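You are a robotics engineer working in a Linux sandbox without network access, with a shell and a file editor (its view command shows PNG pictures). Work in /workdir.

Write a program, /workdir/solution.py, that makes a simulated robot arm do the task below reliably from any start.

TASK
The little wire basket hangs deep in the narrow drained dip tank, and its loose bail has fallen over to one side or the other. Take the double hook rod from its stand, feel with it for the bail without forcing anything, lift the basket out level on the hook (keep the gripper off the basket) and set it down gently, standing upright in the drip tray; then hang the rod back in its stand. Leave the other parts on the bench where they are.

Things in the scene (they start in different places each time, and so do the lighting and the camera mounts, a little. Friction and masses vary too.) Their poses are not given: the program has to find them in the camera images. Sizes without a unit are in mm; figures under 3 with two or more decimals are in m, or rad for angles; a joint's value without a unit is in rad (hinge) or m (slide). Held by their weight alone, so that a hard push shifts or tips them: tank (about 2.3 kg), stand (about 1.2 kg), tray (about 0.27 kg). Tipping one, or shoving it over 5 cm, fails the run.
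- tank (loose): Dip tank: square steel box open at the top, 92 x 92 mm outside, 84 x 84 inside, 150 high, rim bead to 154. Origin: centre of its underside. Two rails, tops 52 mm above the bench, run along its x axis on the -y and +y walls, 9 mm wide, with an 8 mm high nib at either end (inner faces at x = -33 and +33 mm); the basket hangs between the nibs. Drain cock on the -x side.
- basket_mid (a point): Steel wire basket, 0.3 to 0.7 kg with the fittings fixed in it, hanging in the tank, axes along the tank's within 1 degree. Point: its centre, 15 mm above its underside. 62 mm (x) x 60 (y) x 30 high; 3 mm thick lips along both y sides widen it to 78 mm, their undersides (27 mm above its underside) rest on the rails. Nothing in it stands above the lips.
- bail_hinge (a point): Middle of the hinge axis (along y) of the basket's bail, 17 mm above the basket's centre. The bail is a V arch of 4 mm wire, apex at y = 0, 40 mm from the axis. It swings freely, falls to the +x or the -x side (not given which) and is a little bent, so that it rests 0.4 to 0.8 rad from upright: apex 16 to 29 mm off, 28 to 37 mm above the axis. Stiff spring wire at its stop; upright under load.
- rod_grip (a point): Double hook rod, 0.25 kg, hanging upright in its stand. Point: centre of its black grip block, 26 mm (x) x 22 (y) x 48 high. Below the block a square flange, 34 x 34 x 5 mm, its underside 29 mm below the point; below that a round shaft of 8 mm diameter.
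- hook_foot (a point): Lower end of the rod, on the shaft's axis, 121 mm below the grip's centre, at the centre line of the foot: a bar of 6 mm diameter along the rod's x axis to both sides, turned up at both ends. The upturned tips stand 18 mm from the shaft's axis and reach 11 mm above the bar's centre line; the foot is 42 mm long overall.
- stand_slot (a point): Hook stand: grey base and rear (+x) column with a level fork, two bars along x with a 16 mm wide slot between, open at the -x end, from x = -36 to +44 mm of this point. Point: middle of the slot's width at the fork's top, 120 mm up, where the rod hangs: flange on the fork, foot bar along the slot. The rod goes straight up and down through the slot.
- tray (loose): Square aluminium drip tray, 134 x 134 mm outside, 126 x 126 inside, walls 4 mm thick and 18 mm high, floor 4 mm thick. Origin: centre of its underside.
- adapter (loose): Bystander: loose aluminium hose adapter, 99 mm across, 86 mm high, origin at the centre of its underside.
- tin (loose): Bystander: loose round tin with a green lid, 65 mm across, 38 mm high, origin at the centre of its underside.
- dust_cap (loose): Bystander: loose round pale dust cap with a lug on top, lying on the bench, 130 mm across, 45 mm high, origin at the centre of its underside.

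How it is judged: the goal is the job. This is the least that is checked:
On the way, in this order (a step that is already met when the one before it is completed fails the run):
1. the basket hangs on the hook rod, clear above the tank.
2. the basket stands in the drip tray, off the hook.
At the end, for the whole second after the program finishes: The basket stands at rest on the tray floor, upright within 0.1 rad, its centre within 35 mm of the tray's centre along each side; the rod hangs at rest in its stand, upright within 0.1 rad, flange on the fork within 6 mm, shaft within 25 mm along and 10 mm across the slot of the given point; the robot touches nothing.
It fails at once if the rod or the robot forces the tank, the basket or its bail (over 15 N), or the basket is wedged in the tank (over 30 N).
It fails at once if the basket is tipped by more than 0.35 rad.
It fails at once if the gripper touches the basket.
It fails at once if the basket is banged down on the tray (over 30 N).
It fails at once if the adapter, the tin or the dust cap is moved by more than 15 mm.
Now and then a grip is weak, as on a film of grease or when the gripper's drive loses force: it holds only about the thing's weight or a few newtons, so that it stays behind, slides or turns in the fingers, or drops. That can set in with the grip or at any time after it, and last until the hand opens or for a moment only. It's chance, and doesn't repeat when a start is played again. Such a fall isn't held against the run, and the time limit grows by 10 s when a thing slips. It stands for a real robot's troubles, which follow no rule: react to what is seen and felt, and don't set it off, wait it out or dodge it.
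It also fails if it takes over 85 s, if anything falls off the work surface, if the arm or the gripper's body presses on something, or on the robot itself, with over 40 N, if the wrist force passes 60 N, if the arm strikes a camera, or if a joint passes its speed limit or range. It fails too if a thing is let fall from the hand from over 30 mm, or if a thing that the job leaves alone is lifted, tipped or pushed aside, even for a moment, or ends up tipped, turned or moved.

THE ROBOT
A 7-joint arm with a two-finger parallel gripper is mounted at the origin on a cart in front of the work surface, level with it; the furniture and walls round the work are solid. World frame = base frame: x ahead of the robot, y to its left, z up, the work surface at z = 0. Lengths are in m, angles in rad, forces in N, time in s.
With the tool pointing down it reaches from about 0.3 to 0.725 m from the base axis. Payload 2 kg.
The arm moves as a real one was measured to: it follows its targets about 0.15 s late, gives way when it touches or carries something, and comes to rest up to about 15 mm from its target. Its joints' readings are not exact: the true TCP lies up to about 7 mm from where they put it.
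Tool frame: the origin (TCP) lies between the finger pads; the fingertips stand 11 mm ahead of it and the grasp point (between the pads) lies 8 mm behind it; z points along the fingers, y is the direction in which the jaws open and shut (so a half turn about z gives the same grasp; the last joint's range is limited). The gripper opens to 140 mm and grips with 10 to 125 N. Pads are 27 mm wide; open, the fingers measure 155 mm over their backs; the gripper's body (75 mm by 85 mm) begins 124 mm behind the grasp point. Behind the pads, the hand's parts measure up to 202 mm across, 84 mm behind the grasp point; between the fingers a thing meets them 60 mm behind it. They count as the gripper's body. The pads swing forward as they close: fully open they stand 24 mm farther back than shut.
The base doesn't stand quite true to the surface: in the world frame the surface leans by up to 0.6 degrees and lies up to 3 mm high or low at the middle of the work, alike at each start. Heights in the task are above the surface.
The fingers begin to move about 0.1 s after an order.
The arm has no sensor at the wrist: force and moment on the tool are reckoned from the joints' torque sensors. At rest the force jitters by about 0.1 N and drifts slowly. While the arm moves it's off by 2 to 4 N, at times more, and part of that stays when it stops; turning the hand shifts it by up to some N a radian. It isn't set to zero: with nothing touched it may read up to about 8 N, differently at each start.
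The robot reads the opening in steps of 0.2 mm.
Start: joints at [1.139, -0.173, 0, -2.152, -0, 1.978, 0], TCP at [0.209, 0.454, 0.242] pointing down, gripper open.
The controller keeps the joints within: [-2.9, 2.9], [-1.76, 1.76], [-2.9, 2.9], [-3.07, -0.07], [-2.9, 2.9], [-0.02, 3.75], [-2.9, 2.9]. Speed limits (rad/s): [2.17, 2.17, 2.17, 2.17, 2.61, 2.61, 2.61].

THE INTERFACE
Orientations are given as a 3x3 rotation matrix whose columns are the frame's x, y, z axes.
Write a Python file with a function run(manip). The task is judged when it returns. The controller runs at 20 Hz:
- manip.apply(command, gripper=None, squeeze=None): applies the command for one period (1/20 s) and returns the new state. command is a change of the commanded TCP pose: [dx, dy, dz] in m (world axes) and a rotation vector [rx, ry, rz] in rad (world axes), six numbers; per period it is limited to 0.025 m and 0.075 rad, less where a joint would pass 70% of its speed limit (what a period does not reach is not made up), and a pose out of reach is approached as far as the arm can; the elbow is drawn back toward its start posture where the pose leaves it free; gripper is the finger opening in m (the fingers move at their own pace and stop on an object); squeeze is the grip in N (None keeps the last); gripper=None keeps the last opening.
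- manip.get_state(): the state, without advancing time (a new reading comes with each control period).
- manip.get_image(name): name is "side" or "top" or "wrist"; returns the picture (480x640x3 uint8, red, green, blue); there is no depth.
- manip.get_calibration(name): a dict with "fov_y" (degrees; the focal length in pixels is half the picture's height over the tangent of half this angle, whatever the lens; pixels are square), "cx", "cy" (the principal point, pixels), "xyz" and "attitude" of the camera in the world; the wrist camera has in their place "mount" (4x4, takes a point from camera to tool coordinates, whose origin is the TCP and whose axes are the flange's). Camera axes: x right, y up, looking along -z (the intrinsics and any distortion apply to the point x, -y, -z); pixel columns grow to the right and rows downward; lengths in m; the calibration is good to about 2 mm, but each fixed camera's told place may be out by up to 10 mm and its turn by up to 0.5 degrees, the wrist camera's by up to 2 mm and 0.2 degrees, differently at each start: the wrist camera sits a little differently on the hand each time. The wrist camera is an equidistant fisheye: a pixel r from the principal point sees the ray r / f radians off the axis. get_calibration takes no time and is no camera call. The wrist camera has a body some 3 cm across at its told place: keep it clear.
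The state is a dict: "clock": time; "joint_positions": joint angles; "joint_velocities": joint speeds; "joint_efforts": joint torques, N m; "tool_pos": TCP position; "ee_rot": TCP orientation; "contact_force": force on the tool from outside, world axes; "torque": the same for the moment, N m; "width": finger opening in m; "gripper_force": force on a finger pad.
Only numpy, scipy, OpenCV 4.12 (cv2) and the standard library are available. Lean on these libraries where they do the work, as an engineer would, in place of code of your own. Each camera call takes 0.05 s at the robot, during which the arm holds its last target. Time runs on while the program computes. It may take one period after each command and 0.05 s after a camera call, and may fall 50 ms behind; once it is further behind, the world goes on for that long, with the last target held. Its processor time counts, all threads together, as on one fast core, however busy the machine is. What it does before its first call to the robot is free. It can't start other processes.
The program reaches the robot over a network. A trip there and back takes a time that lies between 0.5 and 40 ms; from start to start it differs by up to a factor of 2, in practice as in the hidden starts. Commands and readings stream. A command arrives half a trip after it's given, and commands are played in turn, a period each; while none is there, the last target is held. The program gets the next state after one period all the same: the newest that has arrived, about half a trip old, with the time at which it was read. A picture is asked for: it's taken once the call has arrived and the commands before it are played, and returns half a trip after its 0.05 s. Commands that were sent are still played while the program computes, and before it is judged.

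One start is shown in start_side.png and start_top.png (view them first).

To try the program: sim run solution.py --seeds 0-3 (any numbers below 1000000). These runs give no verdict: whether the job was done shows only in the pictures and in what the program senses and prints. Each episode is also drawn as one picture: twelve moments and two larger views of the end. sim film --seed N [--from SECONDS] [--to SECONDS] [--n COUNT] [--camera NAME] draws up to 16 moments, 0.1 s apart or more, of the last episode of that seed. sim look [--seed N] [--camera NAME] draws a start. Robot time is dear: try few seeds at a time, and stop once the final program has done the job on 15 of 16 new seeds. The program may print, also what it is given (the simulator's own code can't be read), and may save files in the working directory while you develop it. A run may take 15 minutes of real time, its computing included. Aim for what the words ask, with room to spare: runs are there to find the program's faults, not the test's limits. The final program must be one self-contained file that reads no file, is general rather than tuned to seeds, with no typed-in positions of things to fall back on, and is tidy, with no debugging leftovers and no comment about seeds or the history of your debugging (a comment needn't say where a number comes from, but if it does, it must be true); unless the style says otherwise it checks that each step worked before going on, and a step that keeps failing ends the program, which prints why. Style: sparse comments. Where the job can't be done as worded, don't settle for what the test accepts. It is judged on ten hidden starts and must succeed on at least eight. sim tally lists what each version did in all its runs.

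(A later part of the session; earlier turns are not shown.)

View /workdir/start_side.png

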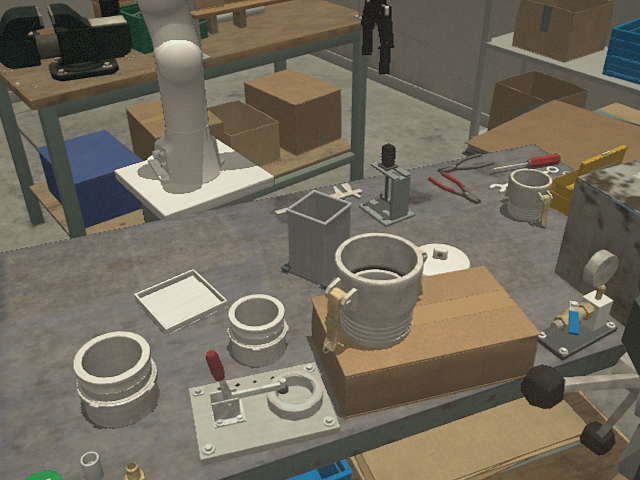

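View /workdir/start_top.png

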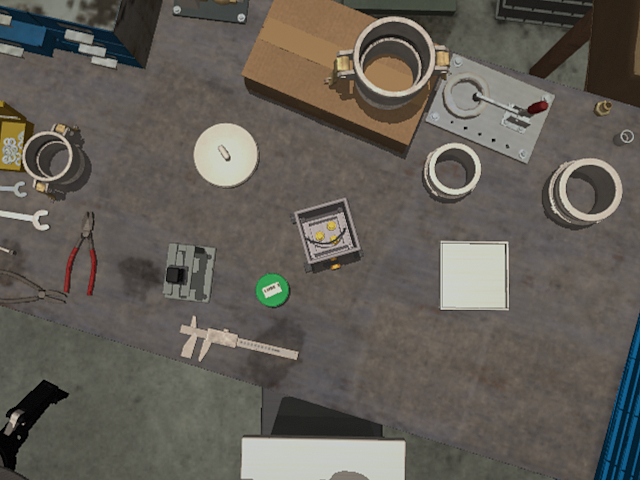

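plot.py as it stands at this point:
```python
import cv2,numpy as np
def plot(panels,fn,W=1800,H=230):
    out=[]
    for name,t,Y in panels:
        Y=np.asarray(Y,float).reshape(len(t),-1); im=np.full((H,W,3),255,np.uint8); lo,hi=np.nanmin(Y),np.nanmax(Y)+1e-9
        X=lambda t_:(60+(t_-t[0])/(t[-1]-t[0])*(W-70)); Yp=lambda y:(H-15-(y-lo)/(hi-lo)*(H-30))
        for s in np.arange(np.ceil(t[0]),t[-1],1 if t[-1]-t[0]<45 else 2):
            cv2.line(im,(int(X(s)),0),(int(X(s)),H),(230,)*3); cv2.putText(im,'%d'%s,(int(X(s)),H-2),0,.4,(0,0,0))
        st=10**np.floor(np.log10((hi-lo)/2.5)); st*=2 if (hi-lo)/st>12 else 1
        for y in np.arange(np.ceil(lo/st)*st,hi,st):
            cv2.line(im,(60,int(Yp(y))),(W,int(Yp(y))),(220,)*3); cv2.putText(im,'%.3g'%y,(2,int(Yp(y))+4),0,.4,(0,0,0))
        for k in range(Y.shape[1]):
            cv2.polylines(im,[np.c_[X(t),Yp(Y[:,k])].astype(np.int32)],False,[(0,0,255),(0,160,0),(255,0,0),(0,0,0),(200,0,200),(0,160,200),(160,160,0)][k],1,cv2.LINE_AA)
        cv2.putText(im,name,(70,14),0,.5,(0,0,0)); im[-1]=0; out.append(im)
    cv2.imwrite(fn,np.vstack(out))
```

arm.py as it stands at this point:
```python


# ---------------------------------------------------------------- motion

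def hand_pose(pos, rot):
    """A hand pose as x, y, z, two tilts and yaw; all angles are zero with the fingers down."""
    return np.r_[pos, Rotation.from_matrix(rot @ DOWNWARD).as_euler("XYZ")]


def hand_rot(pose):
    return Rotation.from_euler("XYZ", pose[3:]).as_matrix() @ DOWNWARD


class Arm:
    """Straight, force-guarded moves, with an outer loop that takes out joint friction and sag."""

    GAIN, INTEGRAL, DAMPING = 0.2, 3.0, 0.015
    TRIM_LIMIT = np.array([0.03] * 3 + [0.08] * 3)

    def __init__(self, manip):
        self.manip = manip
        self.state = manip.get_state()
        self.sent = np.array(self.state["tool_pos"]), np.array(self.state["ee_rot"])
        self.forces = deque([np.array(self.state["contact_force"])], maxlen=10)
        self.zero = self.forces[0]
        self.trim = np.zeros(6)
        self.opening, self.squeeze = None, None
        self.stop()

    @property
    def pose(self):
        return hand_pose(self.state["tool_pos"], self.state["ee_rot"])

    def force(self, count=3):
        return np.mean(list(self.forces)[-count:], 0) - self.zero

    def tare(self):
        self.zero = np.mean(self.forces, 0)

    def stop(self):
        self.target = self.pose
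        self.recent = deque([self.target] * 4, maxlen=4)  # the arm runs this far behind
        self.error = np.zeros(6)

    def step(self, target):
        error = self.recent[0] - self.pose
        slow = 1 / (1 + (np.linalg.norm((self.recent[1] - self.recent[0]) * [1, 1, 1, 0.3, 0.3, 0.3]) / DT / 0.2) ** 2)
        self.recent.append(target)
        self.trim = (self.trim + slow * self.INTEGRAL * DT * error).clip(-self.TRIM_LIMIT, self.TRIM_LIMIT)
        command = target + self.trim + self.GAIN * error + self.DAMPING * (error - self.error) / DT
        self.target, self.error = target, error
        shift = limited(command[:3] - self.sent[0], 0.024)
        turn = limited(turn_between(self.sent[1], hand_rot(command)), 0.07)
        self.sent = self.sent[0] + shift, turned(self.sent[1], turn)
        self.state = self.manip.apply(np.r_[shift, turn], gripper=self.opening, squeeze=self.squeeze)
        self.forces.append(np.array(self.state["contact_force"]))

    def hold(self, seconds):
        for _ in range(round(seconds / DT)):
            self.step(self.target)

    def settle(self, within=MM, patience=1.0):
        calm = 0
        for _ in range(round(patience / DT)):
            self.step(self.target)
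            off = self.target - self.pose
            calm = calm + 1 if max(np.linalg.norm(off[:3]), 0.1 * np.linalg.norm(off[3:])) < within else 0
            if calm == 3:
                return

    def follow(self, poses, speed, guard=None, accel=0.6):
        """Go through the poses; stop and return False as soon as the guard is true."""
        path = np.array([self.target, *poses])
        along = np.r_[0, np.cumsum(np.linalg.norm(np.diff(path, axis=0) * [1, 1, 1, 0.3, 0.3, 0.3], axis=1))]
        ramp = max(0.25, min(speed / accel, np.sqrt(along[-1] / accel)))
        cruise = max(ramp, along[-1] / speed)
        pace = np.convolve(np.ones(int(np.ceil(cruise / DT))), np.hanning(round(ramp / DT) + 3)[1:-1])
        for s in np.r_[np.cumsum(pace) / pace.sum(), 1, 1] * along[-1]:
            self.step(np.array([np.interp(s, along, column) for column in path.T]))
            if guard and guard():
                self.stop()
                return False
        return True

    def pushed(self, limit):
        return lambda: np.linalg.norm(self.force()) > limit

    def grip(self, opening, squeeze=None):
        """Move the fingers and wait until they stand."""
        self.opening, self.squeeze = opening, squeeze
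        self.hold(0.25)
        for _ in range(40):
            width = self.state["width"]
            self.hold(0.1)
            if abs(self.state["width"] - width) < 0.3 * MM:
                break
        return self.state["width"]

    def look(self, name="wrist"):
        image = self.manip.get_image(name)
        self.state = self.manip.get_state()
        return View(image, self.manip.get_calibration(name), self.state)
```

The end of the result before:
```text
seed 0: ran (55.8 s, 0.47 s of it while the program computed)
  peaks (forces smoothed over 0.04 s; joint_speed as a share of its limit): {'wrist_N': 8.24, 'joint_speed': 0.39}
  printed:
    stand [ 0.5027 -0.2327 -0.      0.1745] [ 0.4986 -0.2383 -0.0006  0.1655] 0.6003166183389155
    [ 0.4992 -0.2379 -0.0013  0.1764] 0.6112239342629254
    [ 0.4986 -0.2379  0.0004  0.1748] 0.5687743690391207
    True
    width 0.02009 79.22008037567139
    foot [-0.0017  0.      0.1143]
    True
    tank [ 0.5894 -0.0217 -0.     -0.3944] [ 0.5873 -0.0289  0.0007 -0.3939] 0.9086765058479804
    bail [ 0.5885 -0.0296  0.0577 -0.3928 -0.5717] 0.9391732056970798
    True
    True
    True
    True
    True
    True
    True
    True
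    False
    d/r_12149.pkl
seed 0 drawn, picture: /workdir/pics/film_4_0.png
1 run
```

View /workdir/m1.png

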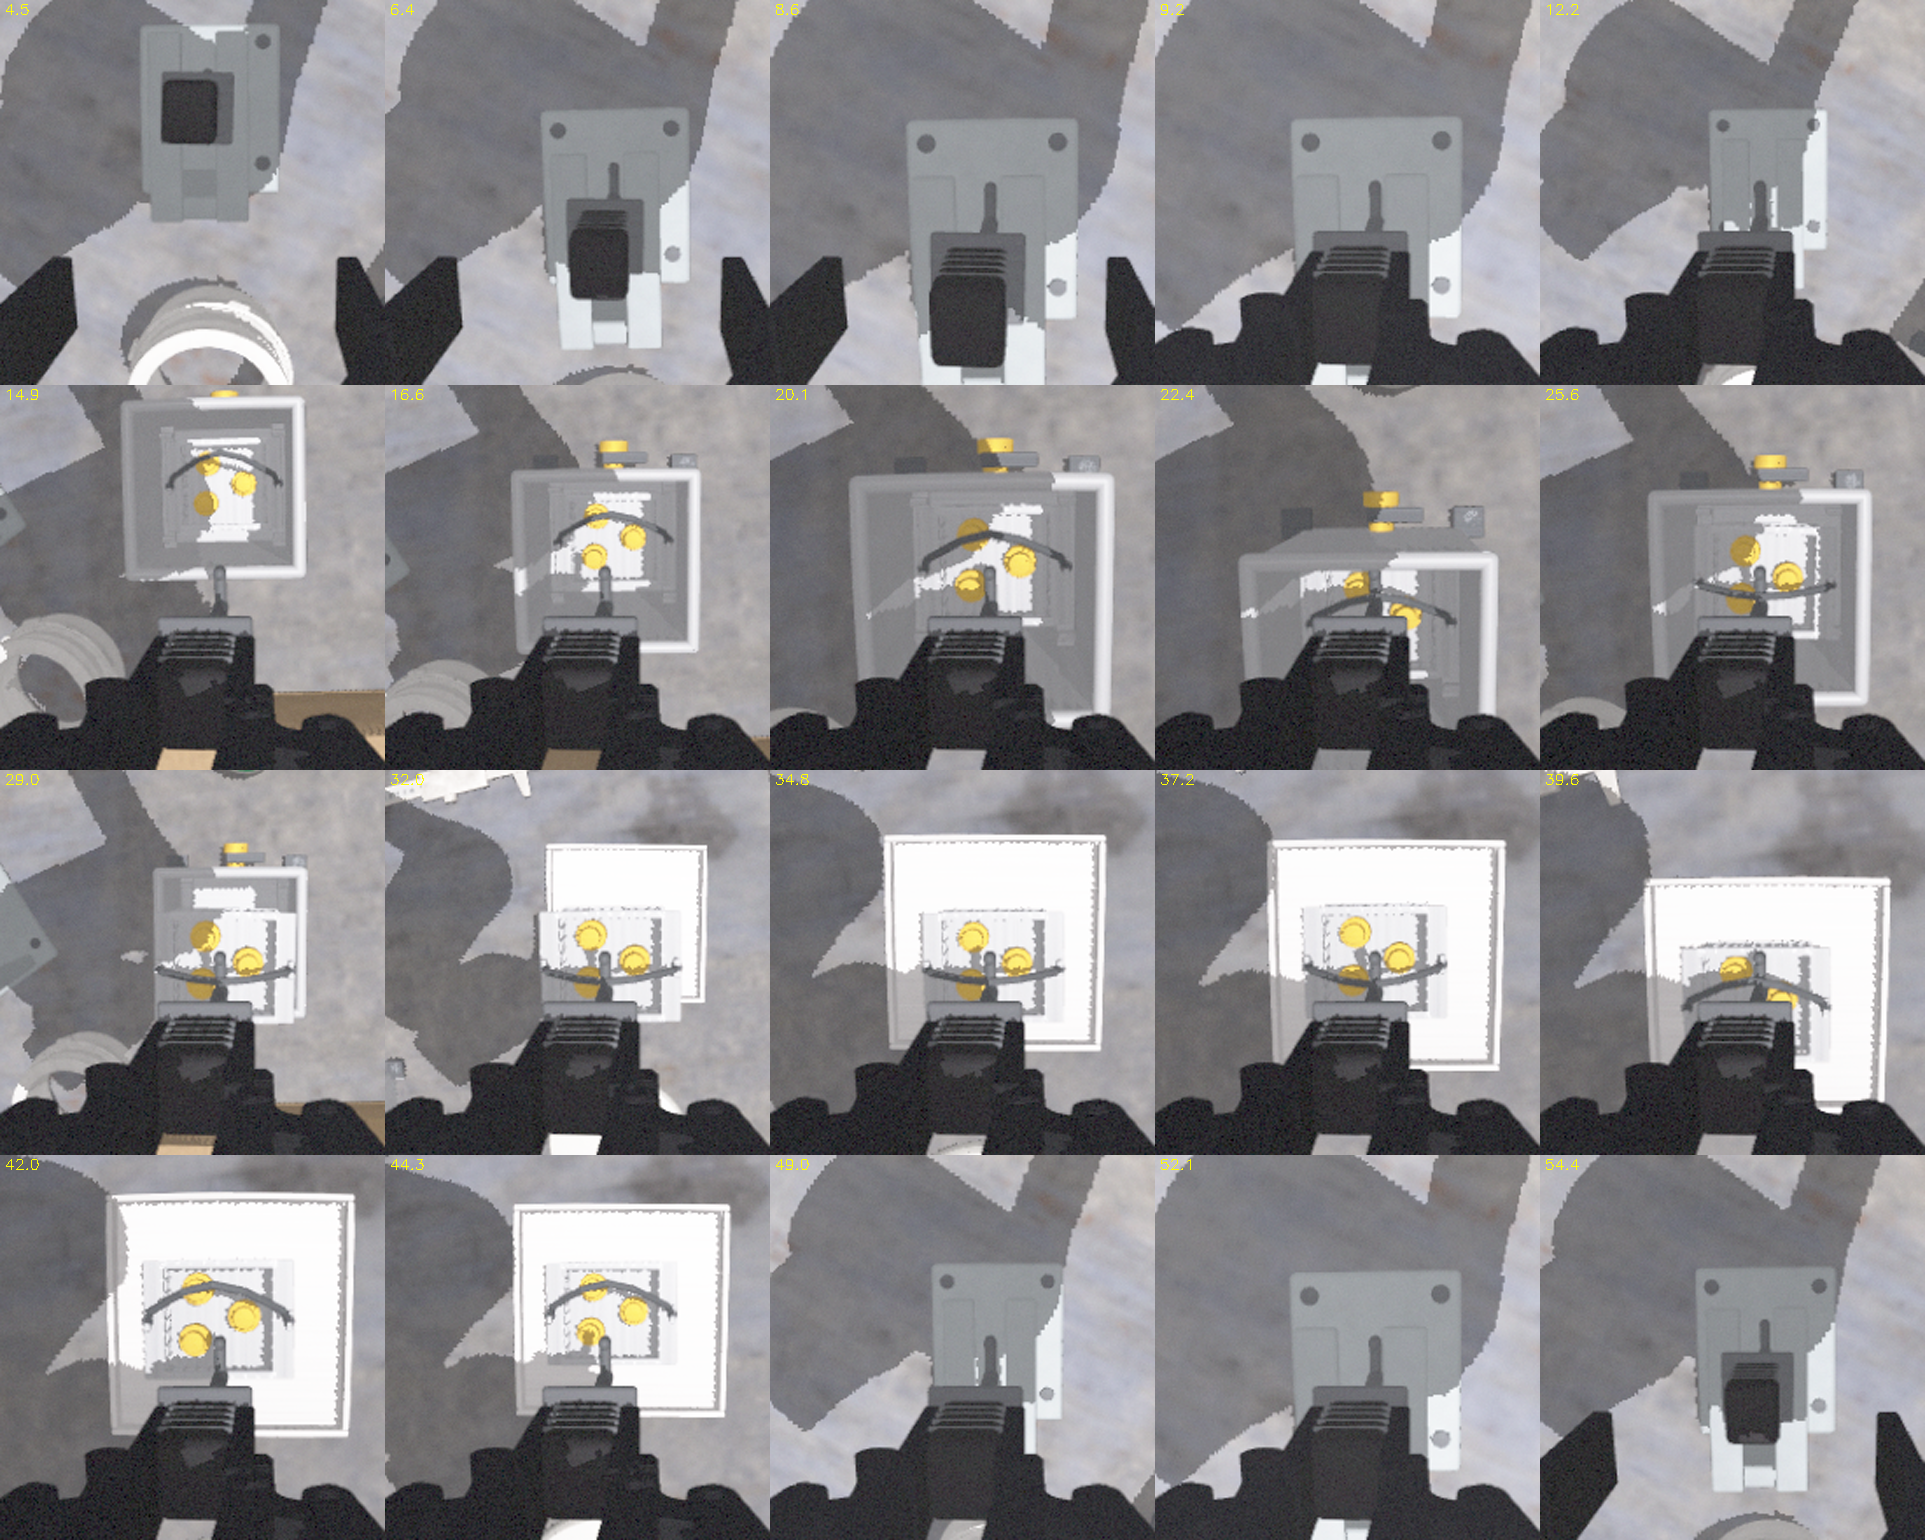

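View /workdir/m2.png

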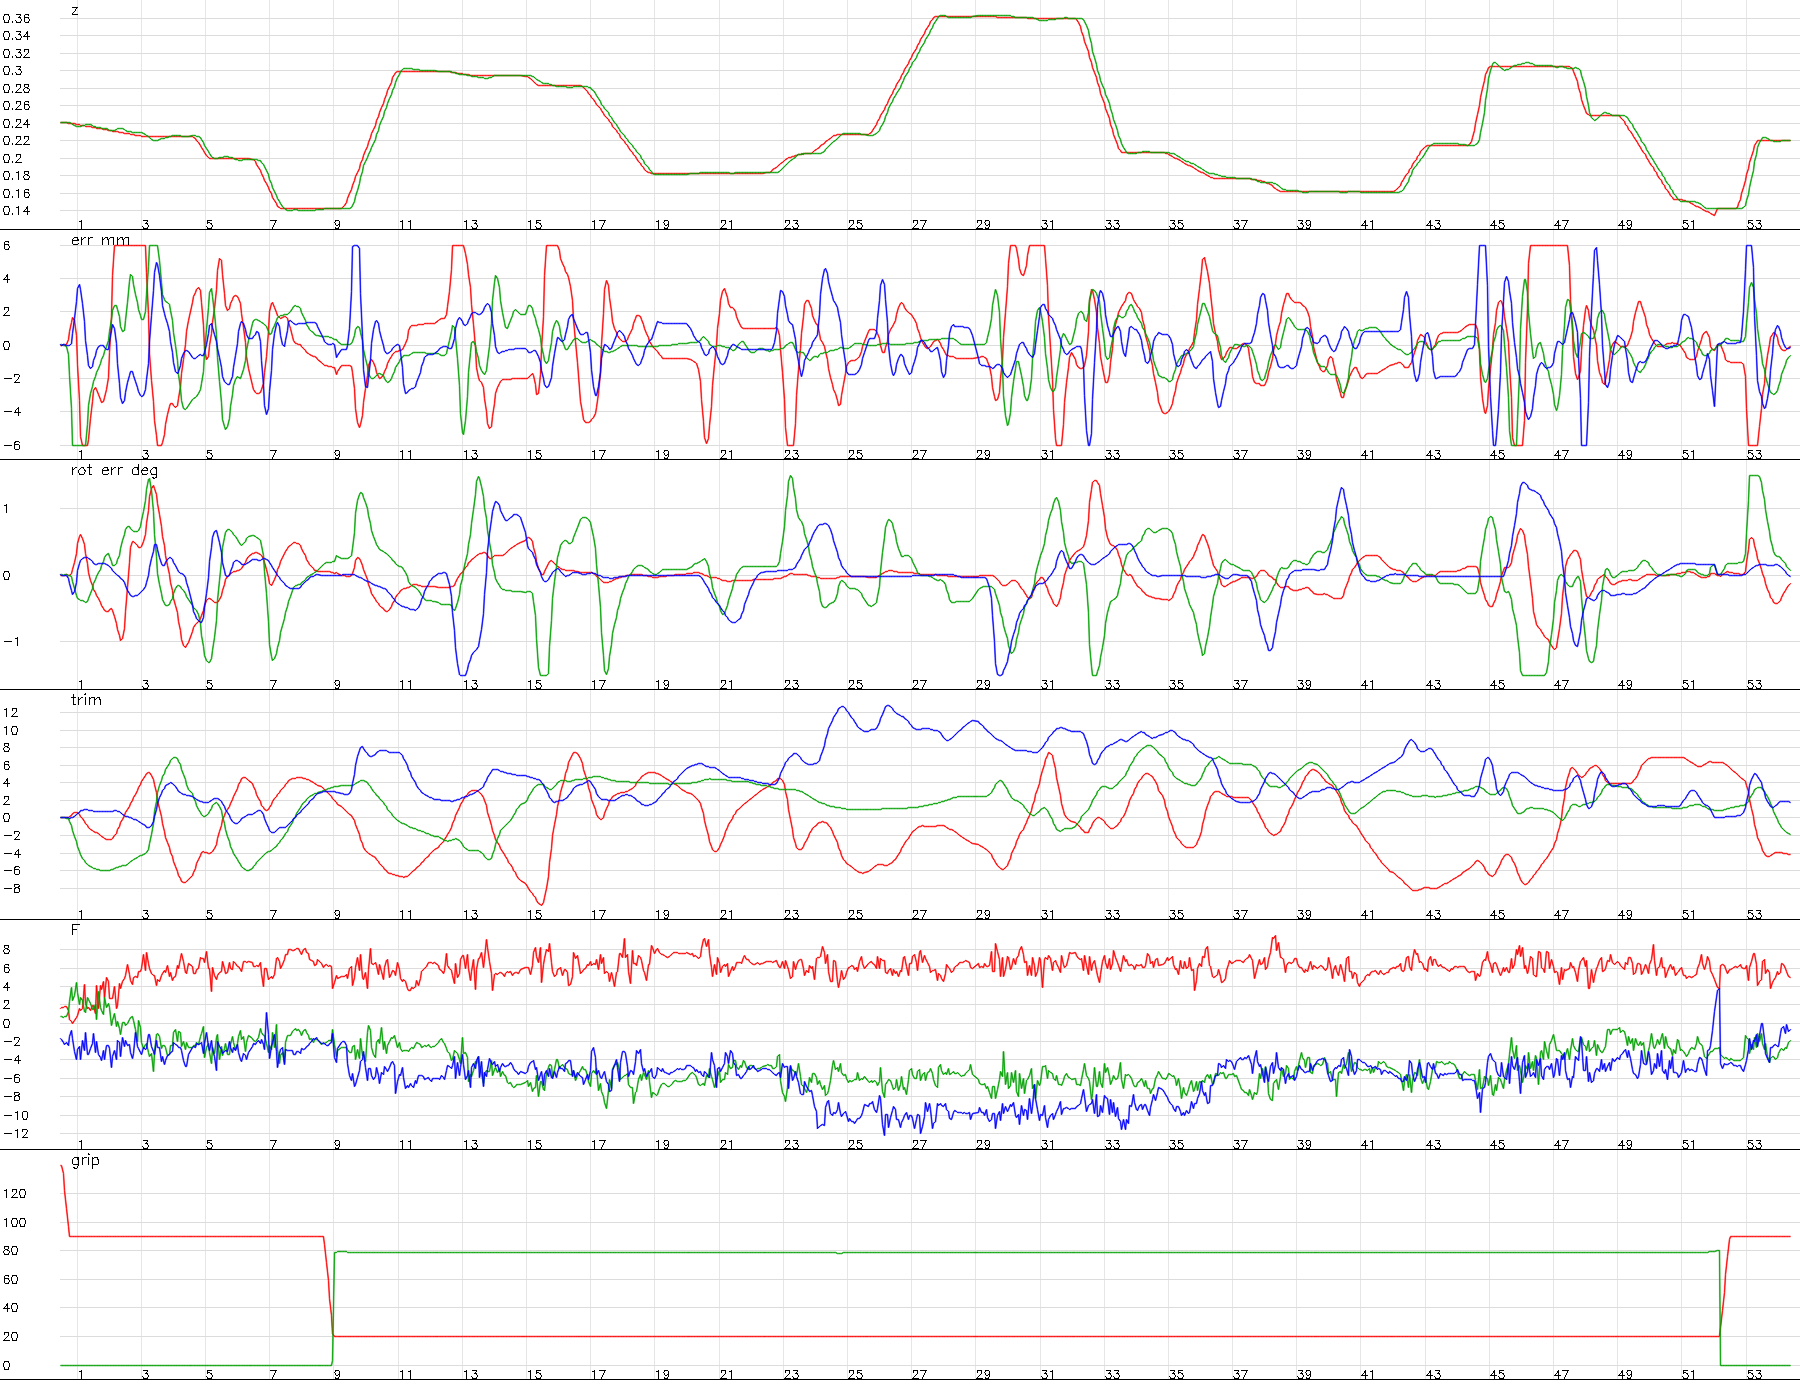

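```bash
cd /workdir; cp d/r_12149.pkl d/good0.pkl; cat > kin.py <<'E'
import numpy as np
DH=[(0,.333,0),(0,0,-np.pi/2),(0,.316,np.pi/2),(.0825,0,np.pi/2),(-.0825,.384,-np.pi/2),(0,0,np.pi/2),(.088,0,np.pi/2)]
def fk(q):
    T=np.eye(4); Z=[];O=[]
    for (a,d,al),th in zip(DH,q):
        ca,sa,c,s=np.cos(al),np.sin(al),np.cos(th),np.sin(th)
        T=T@np.array([[c,-s,0,a],[s*ca,c*ca,-sa,-d*sa],[s*sa,c*sa,ca,d*ca],[0,0,0,1]]); Z.append(T[:3,2]);O.append(T[:3,3])
    return T,np.array(Z),np.array(O)
E
cat > t6.py <<'E'
import pickle; from kin import *; from plot import *
exec(open('vis.py').read()+open('arm.py').read())
np.set_printoptions(precision=4,suppress=True)
cal,log,pics=pickle.load(open('d/good0.pkl','rb'))
T,E,I=[np.array([l[i] for l in log]) for i in range(3)]; g=lambda k:np.array([l[3][k] for l in log])
Q=g('joint_positions');t=g('clock')
for k in(0,300,700):
    F,_,_=fk(Q[k]); off=F[:3,:3].T@(g('tool_pos')[k]-F[:3,3]); print(off,(F[:3,:3].T@g('ee_rot')[k]).ravel())
U=T+I+.2*E+.015*np.diff(E,axis=0,prepend=E[:1]*0)/.05
q0=np.array([1.139,-.173,0,-2.152,0,1.978,0]); q=q0.copy(); QC=[]
for u in U:
    for it in range(3):
        F,Z,O=fk(q); p=F[:3,3]+F[:3,:3]@off; J=np.vstack([np.cross(Z,p-O).T,Z.T]); Ji=np.linalg.pinv(J)
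        q=q+Ji@np.r_[u[:3]-p,turn_between(F[:3,:3],hand_rot(u))]+(np.eye(7)-Ji@J)@(q0-q)*.02
    QC.append(q)
QC=np.array(QC); D=(np.r_[QC[:1].repeat(3,0),QC[:-3]]-Q)*1e3; V=g('joint_velocities')*1e3
np.savez('d/j.npz',QC=QC,Q=Q,t=t)
plot([('j%d'%(j+1),t,np.c_[D[:,j].clip(-40,40),V[:,j].clip(-10,10)]) for j in range(7)]+[('q3',t,np.c_[Q[:,2],QC[:,2]])],'m2.png',H=190)
E
python3 t6.py
```

View /workdir/m2.png

```text
[-0.     -0.      0.3399] [ 1.  0. -0. -0.  1. -0.  0.  0.  1.]
[-0.     -0.      0.3399] [ 1. -0. -0.  0.  1. -0.  0.  0.  1.]
[-0.     -0.      0.3399] [ 1.  0. -0.  0.  1. -0.  0.  0.  1.]
```

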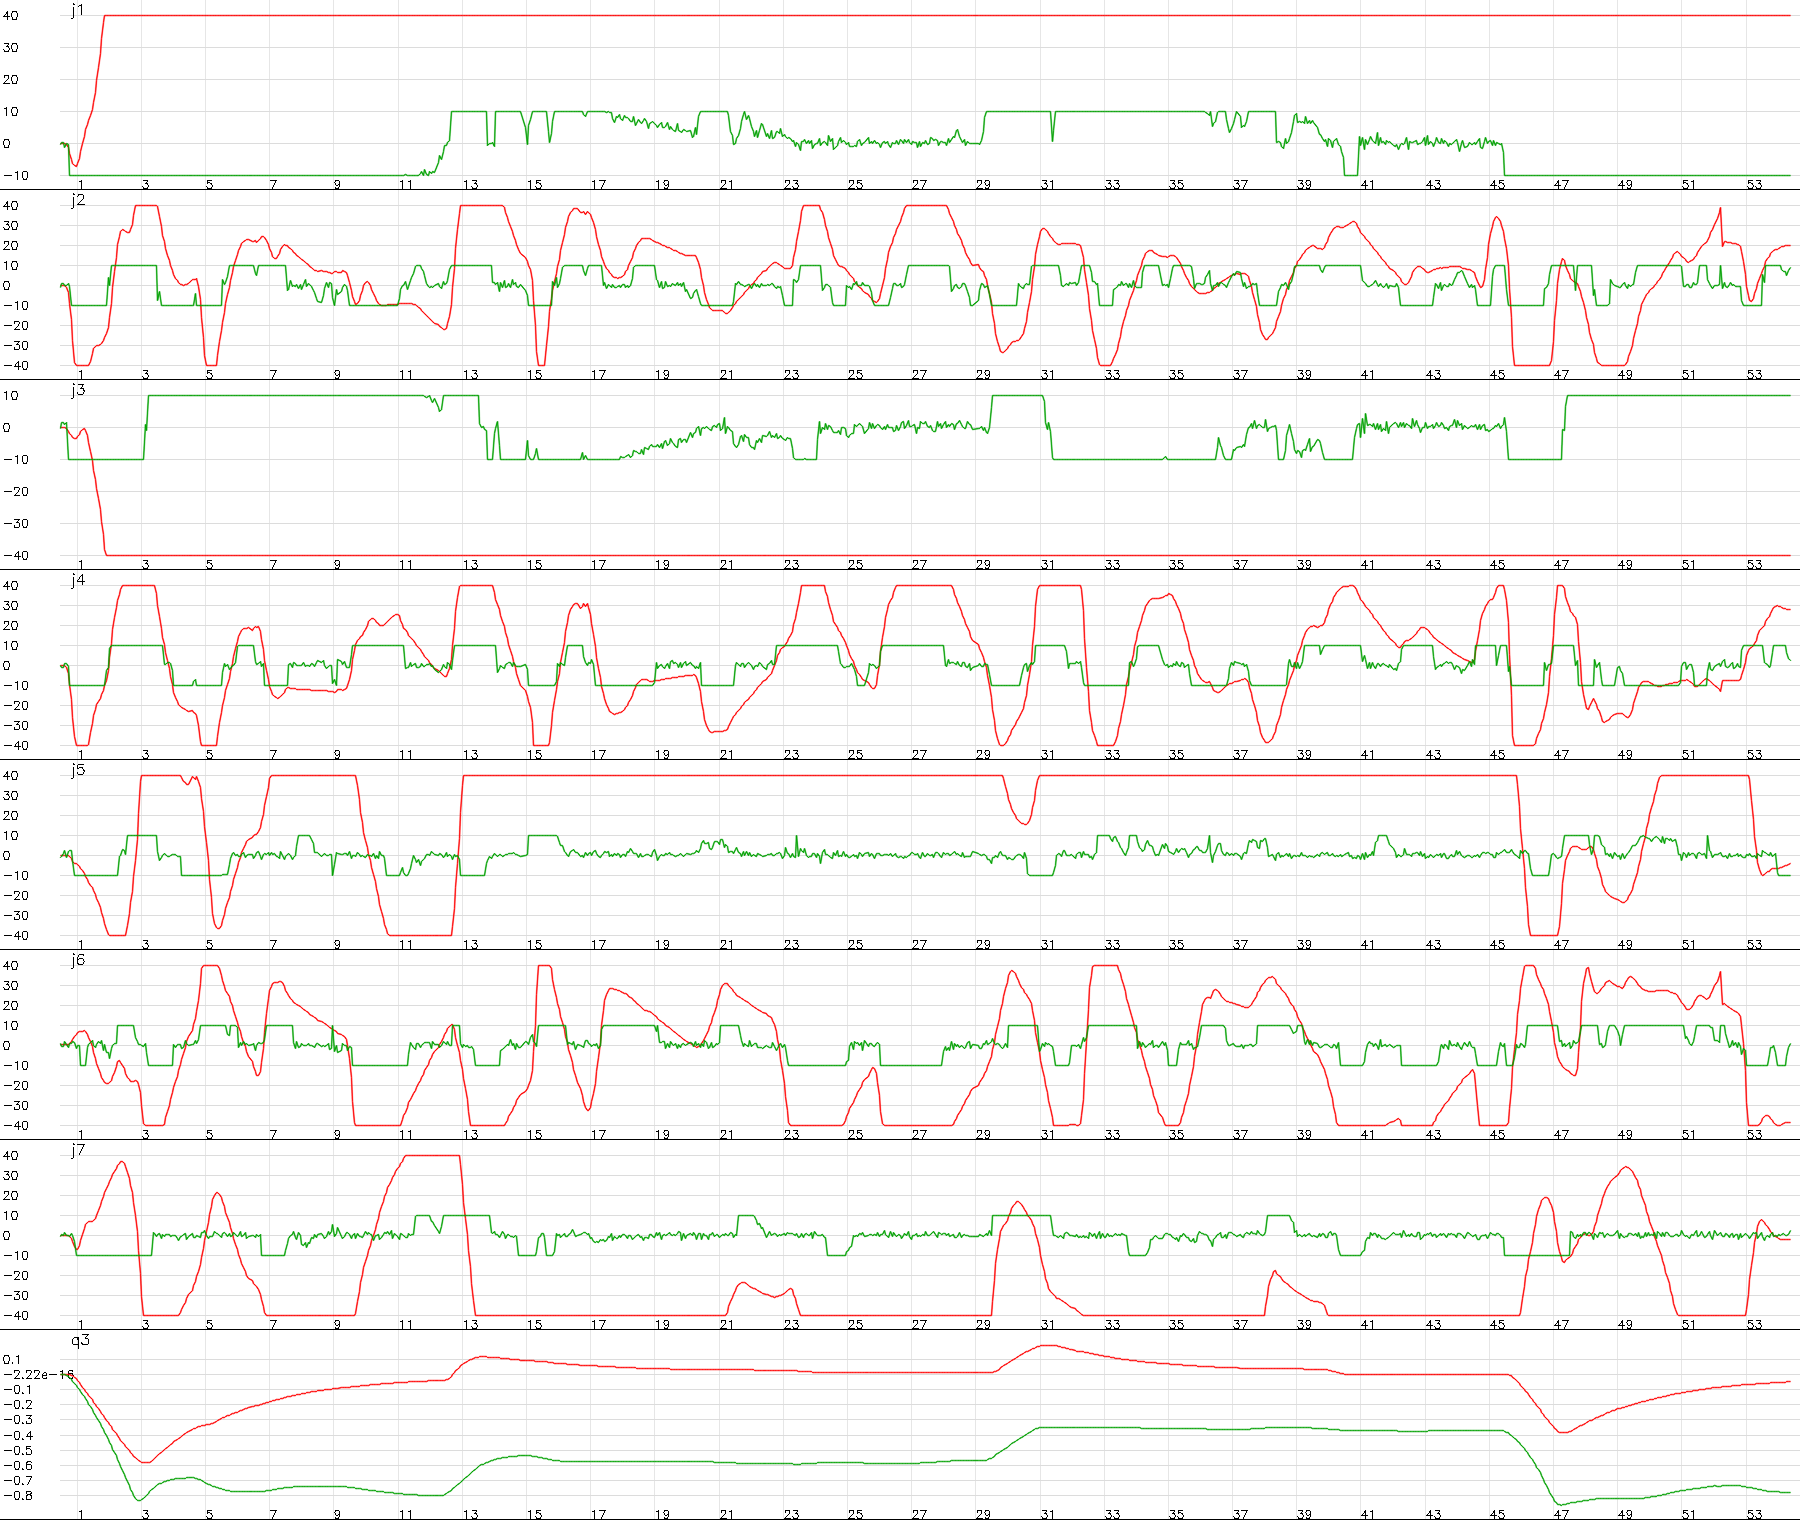

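```bash
cd /workdir; which gcc cc g++; cat > t7.py <<'E'
import pickle; from kin import *; from plot import *
exec(open('vis.py').read()+open('arm.py').read())
np.set_printoptions(precision=3,suppress=True,linewidth=200)
cal,log,pics=pickle.load(open('d/good0.pkl','rb'))
T,E,I=[np.array([l[i] for l in log]) for i in range(3)]; g=lambda k:np.array([l[3][k] for l in log])
Q=g('joint_positions');t=g('clock');V=g('joint_velocities');P=g('tool_pos');R=g('ee_rot')
U=T+I+.2*E+.015*np.diff(E,axis=0,prepend=E[:1]*0)/.05
N=len(U); A=np.gradient(V,axis=0)/.05
J=[];Z_=[]
for q,p in zip(Q,P):
    F,Z,O=fk(q); J.append(np.vstack([np.cross(Z,p-O).T,Z.T]))
J=np.array(J); Ji=np.linalg.pinv(J)
def dq(d):
    u=U[(np.arange(N)-d).clip(0)]
    return np.array([Ji[k]@np.r_[u[k,:3]-P[k],turn_between(R[k],hand_rot(u[k]))] for k in range(N)])
DQ=[dq(d) for d in range(4)]
mass=np.where((t>9.5)&(t<52),2.5,0)+np.where((t>24)&(t<36),4.3,0)
ok=(np.abs(V)>.012)&(np.abs(V)<.35)&((t<51.5)&(t>3))[:,None]; ok[:,[0,2]]=False
def tau(p):
    kx,kr,h,kq,dx,dr,dqq,dl=p[:8]; f=p[8:15]; b=p[15:22]
    Jf=J.copy(); Jf[:,0]+=h*J[:,4]; Jf[:,1]-=h*J[:,3]
    mk=lambda a,c,e:np.einsum('nki,k,nkj->nij',Jf,[a]*3+[c]*3,Jf)+np.diag(e)
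    K=mk(kx,kr,kq*np.array([40,30,50,25,35,25,10])); D=mk(dx,dr,dqq*np.array([4,6,5,5,3,2,1]))
    d=DQ[1]+(dl-1)*(DQ[2]-DQ[1])
    tq=np.einsum('nij,nj->ni',K,d)-np.einsum('nij,nj->ni',D,V)-J[:,2]*mass[:,None]-np.einsum('nij,nj->ni',mk(p[22],0,np.ones(7)*p[23]),A)-b
    return tq,f,K
def res(p):
    tq,f,K=tau(p); return np.r_[(tq-f*np.sign(V))[ok],(p[3]-1)*100,p[15:22]*.1,p[[8,10]]-1]
r=least_squares(res,[750,15,.23,1,37,2,1,1.5]+[1]*7+[0]*7+[3,.1],loss='soft_l1',f_scale=.2,x_scale='jac')
print(r.x[:8],r.x[8:15],r.x[15:],np.std(r.fun))
tq,f,K=tau(r.x)
print((J[450]@np.linalg.solve(K[450],np.diag(f)))*1e3); print(J[450]@np.linalg.solve(K[450],J[450].T)*1e3)
plot([('j%d'%(j+1),t,np.c_[tq[:,j].clip(-3,3),f[j]*(V[:,j]/.012).clip(-1,1)]) for j in range(7)],'m2.png',H=190)
E
python3 t7.py
```

View /workdir/m2.png

```text
[715.035  17.88    0.241   0.999  29.469   1.39    1.081   1.81 ] [1.    1.284 1.    0.913 0.764 0.938 0.56 ] [ 0.    -0.822  0.     0.26   0.179 -0.129  0.108  5.944  0.126] 0.2755633222732645
[[  0.05    2.191   0.052   1.739   0.152   5.08    0.004]
 [  0.888  -0.074   1.024  -0.067   3.347  -0.246   0.024]
 [ -0.003  -1.698  -0.      1.012   0.006  -0.699  -0.003]
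 [ -1.347   0.27    0.381   0.204  13.316  -0.869  -2.944]
 [  0.074   2.458  -0.015   2.291  -0.643 -17.885   0.154]
 [  0.664   0.03    0.766   0.02   -2.652  -0.008 -18.995]]
[[ 2.447 -0.002  0.398 -0.052 -5.616  0.001]
 [-0.002  2.288 -0.023  4.04   0.084 -0.07 ]
 [ 0.398 -0.023  1.23  -0.101 -1.683 -0.004]
 [-0.052  4.04  -0.101 15.651  0.166 -3.406]
 [-5.616  0.084 -1.683  0.166 18.477  0.158]
 [ 0.001 -0.07  -0.004 -3.406  0.158 36.867]]
which: no gcc in (/usr/local/sbin:/usr/local/bin:/usr/sbin:/usr/bin:/sbin:/bin)
which: no cc in (/usr/local/sbin:/usr/local/bin:/usr/sbin:/usr/bin:/sbin:/bin)
which: no g++ in (/usr/local/sbin:/usr/local/bin:/usr/sbin:/usr/bin:/sbin:/bin)
```

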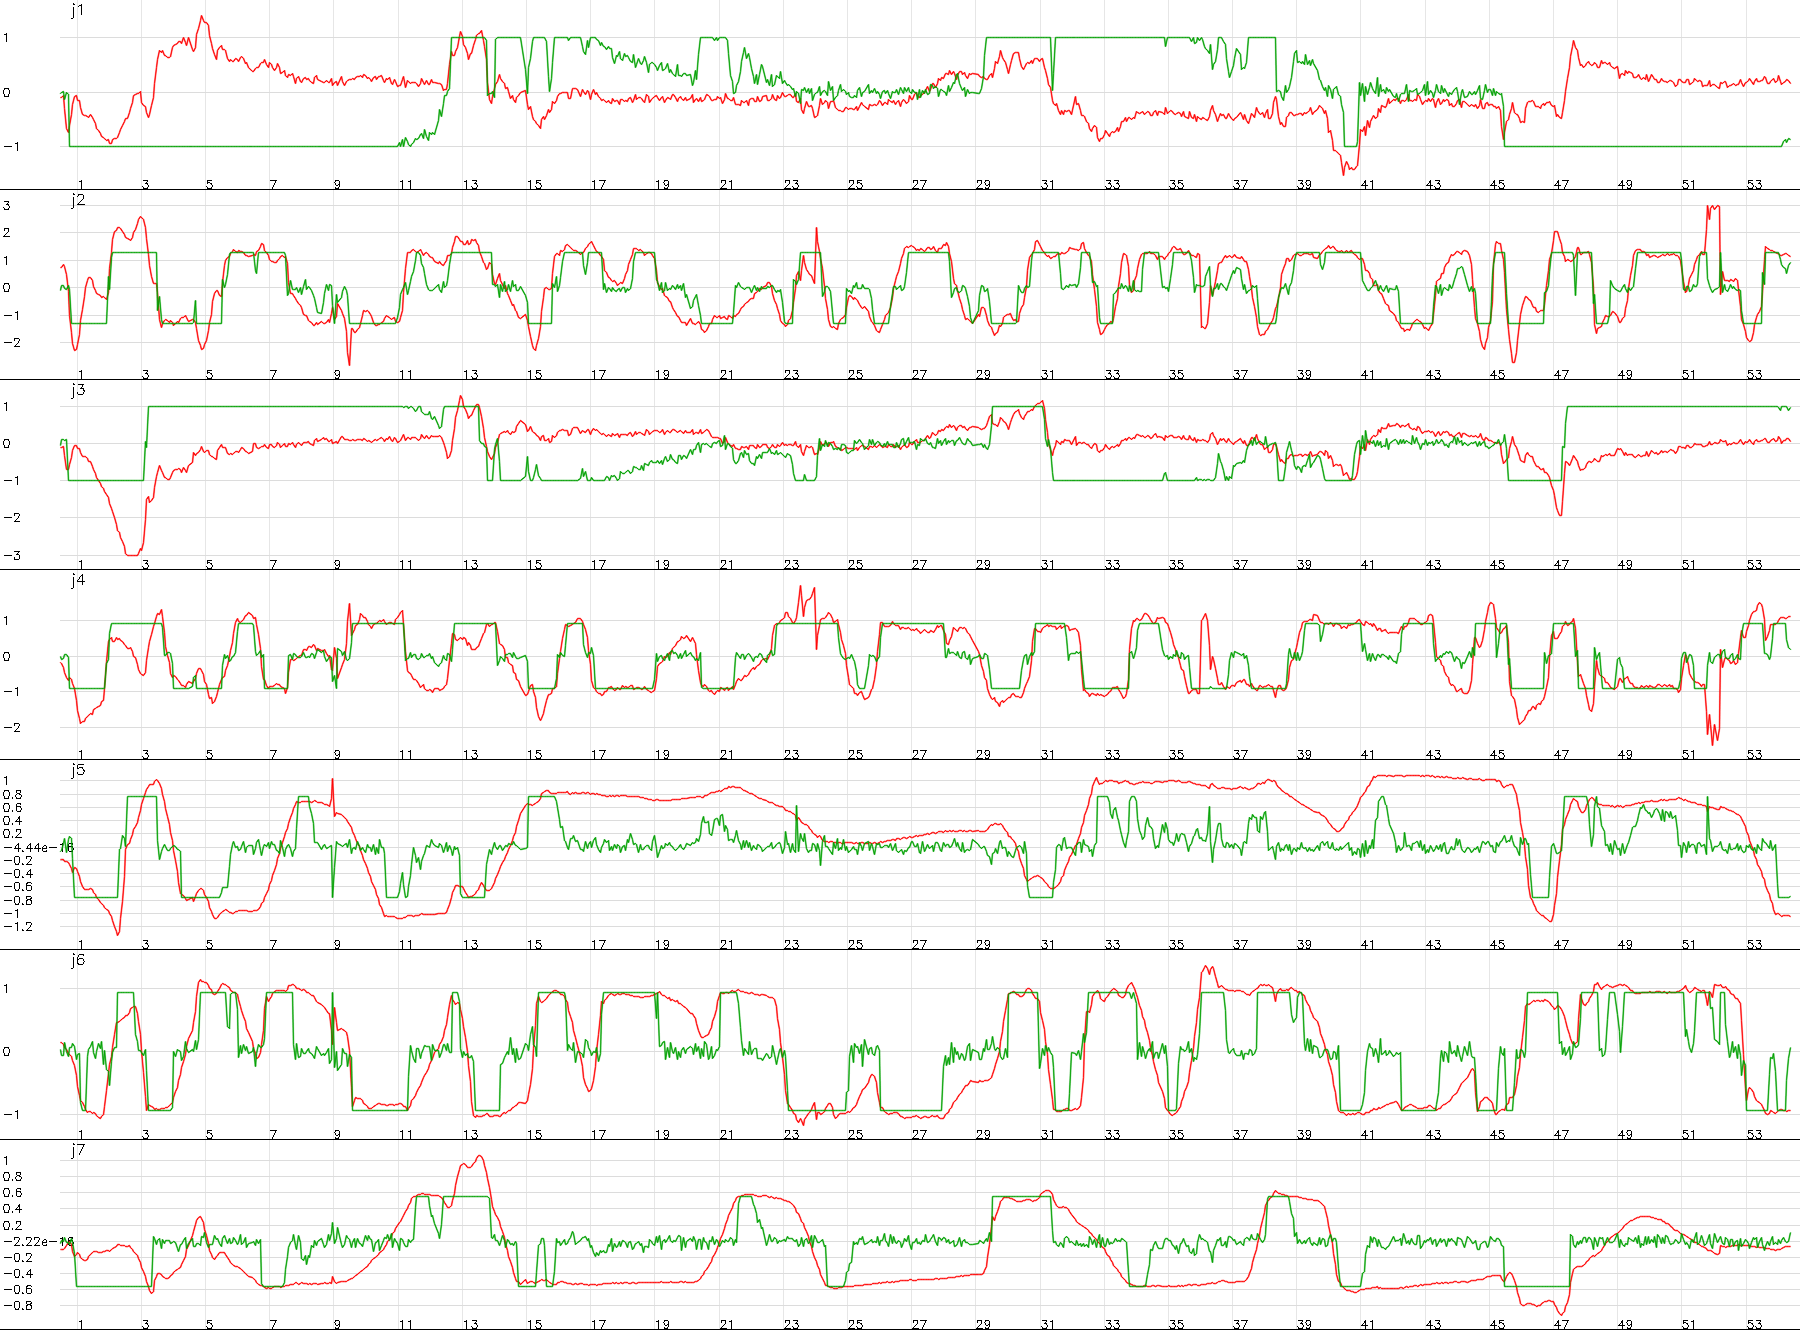

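```bash
cd /workdir; python3 - <<'E'
s=open('arm.py').read()
s=s.replace('''class Arm:''','''def jacobian(joints, tcp):
    frame, axes, origins = np.eye(4), [], []
    for (a, d, twist), angle in zip(LINKS, joints):
        ct, st, c, s = np.cos(twist), np.sin(twist), np.cos(angle), np.sin(angle)
        frame = frame @ [[c, -s, 0, a], [s * ct, c * ct, -st, -d * st], [s * st, c * st, ct, d * ct], [0, 0, 0, 1]]
        axes.append(frame[:3, 2])
        origins.append(frame[:3, 3])
    return np.hstack([np.cross(axes, tcp - np.array(origins)), axes]).T


class Arm:''')
s=s.replace('''def hand_pose''','''LINKS = [(0, 0.333, 0), (0, 0, -np.pi / 2), (0, 0.316, np.pi / 2), (0.0825, 0, np.pi / 2),
         (-0.0825, 0.384, -np.pi / 2), (0, 0, np.pi / 2), (0.088, 0, np.pi / 2)]  # modified DH: a, d, twist
# The arm's springs and joint friction, from a fit to a logged run.
HAND_SPRING = np.diag([715.0] * 3 + [18.0] * 3)
HAND_SPRING_SETBACK = 0.24
JOINT_SPRING = np.diag([40.0, 30, 50, 25, 35, 25, 10])
FRICTION = np.array([0.5, 1.28, 0.5, 0.91, 0.85, 0.94, 0.56])


def hand_pose''',1)
s=s.replace("    def step(self","""    def friction_lead(self, motion, error):
        \"\"\"How far ahead the command must be to all but overcome the friction of the joints that are to move.\"\"\"
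        joints, tcp = self.state["joint_positions"], self.state["tool_pos"]
        at_tcp = jacobian(joints, tcp)
        at_spring = at_tcp + np.vstack([np.cross(at_tcp[3:].T, HAND_SPRING_SETBACK * UP).T, np.zeros((3, 7))])
        wish = np.linalg.pinv(at_tcp) @ (motion / self.V0 + error / self.EPS)
        self.drive += self.SM * (wish.clip(-1, 1) - self.drive)
        stiffness = at_spring.T @ HAND_SPRING @ at_spring + JOINT_SPRING
        return at_tcp @ np.linalg.solve(stiffness, self.ALPHA * FRICTION * self.drive)

    def step(self""")
s=s.replace("0.2, 3.0, 0.015\n","0.2, 3.0, 0.015\n    V0, EPS, SM, ALPHA = .02, .005, .7, .8\n")
s=s.replace("self.trim = np.zeros(6)","self.trim, self.drive = np.zeros(6), np.zeros(7)")
s=s.replace("        self.target, self.error = target, error","        command += self.friction_lead((target - self.recent[1]) / (2 * DT), error)\n        self.target, self.error = target, error")
open('arm.py','w').write(s)
E
cat > sur.py <<'E'
import pickle,sys; from kin import *
exec(open('vis.py').read()+open('arm.py').read())
from multiprocessing import Pool
class Sur:
    def __init__(s,q,fs,delay):
        s.q=q.copy();s.qc=q.copy();s.v=np.zeros(7);s.f=np.array([.9,1.28,.8,.91,.85,.94,.56])*fs;s.delay=delay;s.hist=[q.copy()]*60;s.load=0;s.t=0;s.lam=np.zeros(7)
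        s.p,s.R,_=s.k(q); s.rng=np.random.default_rng(0)
    def k(s,q):
        F,Z,O=fk(q);p=F[:3,3]+F[:3,2]*.3399; s.Z,s.O=Z,O; return p,F[:3,:3],np.vstack([np.cross(Z,p-O).T,Z.T])
    def get_state(s):
        q=s.q+s.rng.normal(0,2e-5,7); p,R,_=s.k(q); return dict(tool_pos=p,ee_rot=R,joint_positions=q,contact_force=np.zeros(3),clock=s.t)
    def apply(s,c,**k):
        s.p=s.p+c[:3];s.R=turned(s.R,c[3:]);old=s.qc
        for i in range(2):
            p,R,J=s.k(s.qc);Ji=np.linalg.pinv(J); s.qc=s.qc+Ji@np.r_[s.p-p,turn_between(R,s.R)]+(np.eye(7)-Ji@J)[:,2]*-s.qc[2]*.04*(i==0)
        s.hist+=[s.qc]*5
        p,R,J=s.k(s.q);Jf=J.copy();Jf[:,:][0]+=.24*J[4];Jf[1]-=.24*J[3]
        K=Jf.T@HAND_SPRING@Jf+JOINT_SPRING; D=Jf.T@np.diag([33.]*3+[1.7]*3)@Jf+np.diag([4,6,5,5,3,2,1.])*1.05
        M=np.eye(7)*.12
        for m,pt,n in((3,(s.O[1]+s.O[2])/2,3),(4.5,s.O[3],4),(3,s.O[5],5),(1.5,s.O[6],6),(1.5,p+UP*.17,7)):
            Jm=np.cross(s.Z,pt-s.O).T;Jm[:,n:]=0;M+=m*Jm.T@Jm
        h=.01;A=M/h+D;Ai=np.linalg.inv(A);dg=np.diag(A)
        for i in range(5):
            b=M@s.v/h+K@(s.hist[i-5-s.delay]-s.q)-J[2]*s.load+np.array([0,.8,0,-.26,-.1,.13,0])
            v=s.v.copy()
            for it in range(5):
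                for j in range(7):
                    r=b[j]-A[j]@v+dg[j]*v[j]; v[j]=(r-max(-s.f[j],min(s.f[j],r)))/dg[j]
            s.v=v;s.q=s.q+h*v
        s.t+=.05; return s.get_state()
cal,log,pics=pickle.load(open('d/good0.pkl','rb'))
T=np.array([l[0] for l in log]);t=np.array([l[3]['clock'] for l in log]);E0=np.array([l[1] for l in log])
k0,k1=np.searchsorted(t,[5.9,45.2])
foot=lambda E:(E[:,:3]+np.cross(E[:,3:],-.113*UP))*1e3
slow=np.convolve(np.linalg.norm(np.diff(T[:,:3],axis=0,prepend=T[:1,:3]),axis=1)>.0042,np.ones(9),'full')[:len(T)]==0
def trial(a):
    par,fs,delay=a
    for k,v in par.items(): setattr(Arm,k,v)
    m=Sur(log[k0][3]['joint_positions'],fs,delay);arm=Arm(m);arm.follow([T[k0]],.05);arm.hold(1);E=[]
    for k in range(k0,k1):
        m.load=2.5*(t[k]>9.5)+4.3*(np.clip((t[k]-23.5)/.6,0,1)-np.clip((t[k]-35.5)/.6,0,1)); arm.step(T[k]);E.append(arm.error)
    return np.array(E)
def st(E):
    e=foot(E)[slow[k0:k1]]; return '%s p98 %s'%(np.sqrt((e**2).mean(0)).round(1),np.percentile(abs(e),98,axis=0).round(1))
if __name__=='__main__':
    print('real',st(E0[k0:k1]))
    base=dict(GAIN=.2,INTEGRAL=3,DAMPING=.015,V0=.02,EPS=.005,SM=.7,ALPHA=.8)
    P=eval(sys.argv[1]); C=[(1,7),(.7,9),(1.3,7)]
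    with Pool(4) as pool: R=pool.map(trial,[({**base,**p},*c) for p in P for c in C])
    for i,p in enumerate(P): print(' | '.join(st(e) for e in R[3*i:3*i+3]),p)
E
export OMP_NUM_THREADS=1 OPENBLAS_NUM_THREADS=1; time python3 sur.py "[dict(ALPHA=0),{},dict(EPS=1),dict(EPS=.01),dict(EPS=.003),dict(ALPHA=.6),dict(ALPHA=1),dict(INTEGRAL=1.5),dict(INTEGRAL=2,GAIN=.1,DAMPING=0),dict(V0=.01),dict(V0=.04),dict(SM=1),dict(SM=.4)]"
```

```text
real [2.8 1.2 1.3] p98 [7.7 3.3 3.6]
[1.9 1.  1. ] p98 [6.6 3.  2.8] | [1.9 1.  1. ] p98 [5.9 3.4 2.8] | [2.2 1.3 1.2] p98 [7.1 3.8 3.5] {'ALPHA': 0}
[1.1 0.9 1. ] p98 [3.4 2.8 2.6] | [0.8 0.7 1. ] p98 [2.3 2.1 2.9] | [1.4 1.  1.1] p98 [4.7 2.9 2.8] {}
[1.5 1.1 1.1] p98 [5.4 3.2 2.7] | [1.4 1.  1. ] p98 [4.4 2.9 2.9] | [1.7 1.2 1.2] p98 [4.6 3.5 3. ] {'EPS': 1}
[1.1 1.  1.1] p98 [3.3 2.7 2.7] | [1.1 0.8 1. ] p98 [3.3 2.2 2.7] | [1.5 1.1 1.1] p98 [4.5 2.9 2.8] {'EPS': 0.01}
[1.  0.8 1. ] p98 [2.9 2.7 2.7] | [0.7 0.7 0.9] p98 [2.  2.4 2.9] | [1.3 0.9 1. ] p98 [4.7 2.6 2.4] {'EPS': 0.003}
[1.3 0.9 1. ] p98 [4.2 2.8 2.5] | [1.1 0.8 0.9] p98 [3.7 2.4 2.8] | [1.7 1.  1.1] p98 [5.5 3.1 2.9] {'ALPHA': 0.6}
[0.9 0.9 1.1] p98 [2.6 2.5 2.8] | [1.  0.9 1.1] p98 [2.6 3.  3.1] | [1.2 0.9 1. ] p98 [3.7 2.6 2.7] {'ALPHA': 1}
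[1.1 1.  1.1] p98 [3.3 2.9 3.1] | [0.8 0.8 1.1] p98 [1.9 2.6 3.2] | [1.5 1.1 1.2] p98 [4.8 2.6 3.2] {'INTEGRAL': 1.5}
[1.1 1.1 1.2] p98 [3.4 3.4 3. ] | [0.9 0.8 1.1] p98 [2.4 2.8 3.4] | [1.6 1.1 1.2] p98 [5.  3.1 2.9] {'INTEGRAL': 2, 'GAIN': 0.1, 'DAMPING': 0}
[1.1 1.  1. ] p98 [3.3 2.5 2.7] | [0.8 0.7 1. ] p98 [2.3 2.2 2.8] | [1.4 1.  1. ] p98 [4.7 3.  2.6] {'V0': 0.01}
[1.1 0.8 0.9] p98 [3.3 2.6 2.5] | [0.9 0.7 1. ] p98 [2.2 2.3 2.7] | [1.5 0.9 1. ] p98 [4.7 2.8 2.4] {'V0': 0.04}
[1.  0.9 1. ] p98 [3.2 2.7 2.5] | [0.8 0.8 0.9] p98 [2.6 2.4 2.8] | [1.4 0.9 1. ] p98 [4.7 2.9 2.4] {'SM': 1}
[1.2 1.  1.1] p98 [3.8 2.9 2.8] | [0.9 0.8 1. ] p98 [2.8 2.4 3.1] | [1.4 1.  1.1] p98 [4.9 3.1 3. ] {'SM': 0.4}

real	0m31.146s
user	1m39.664s
sys	0m0.253s
```

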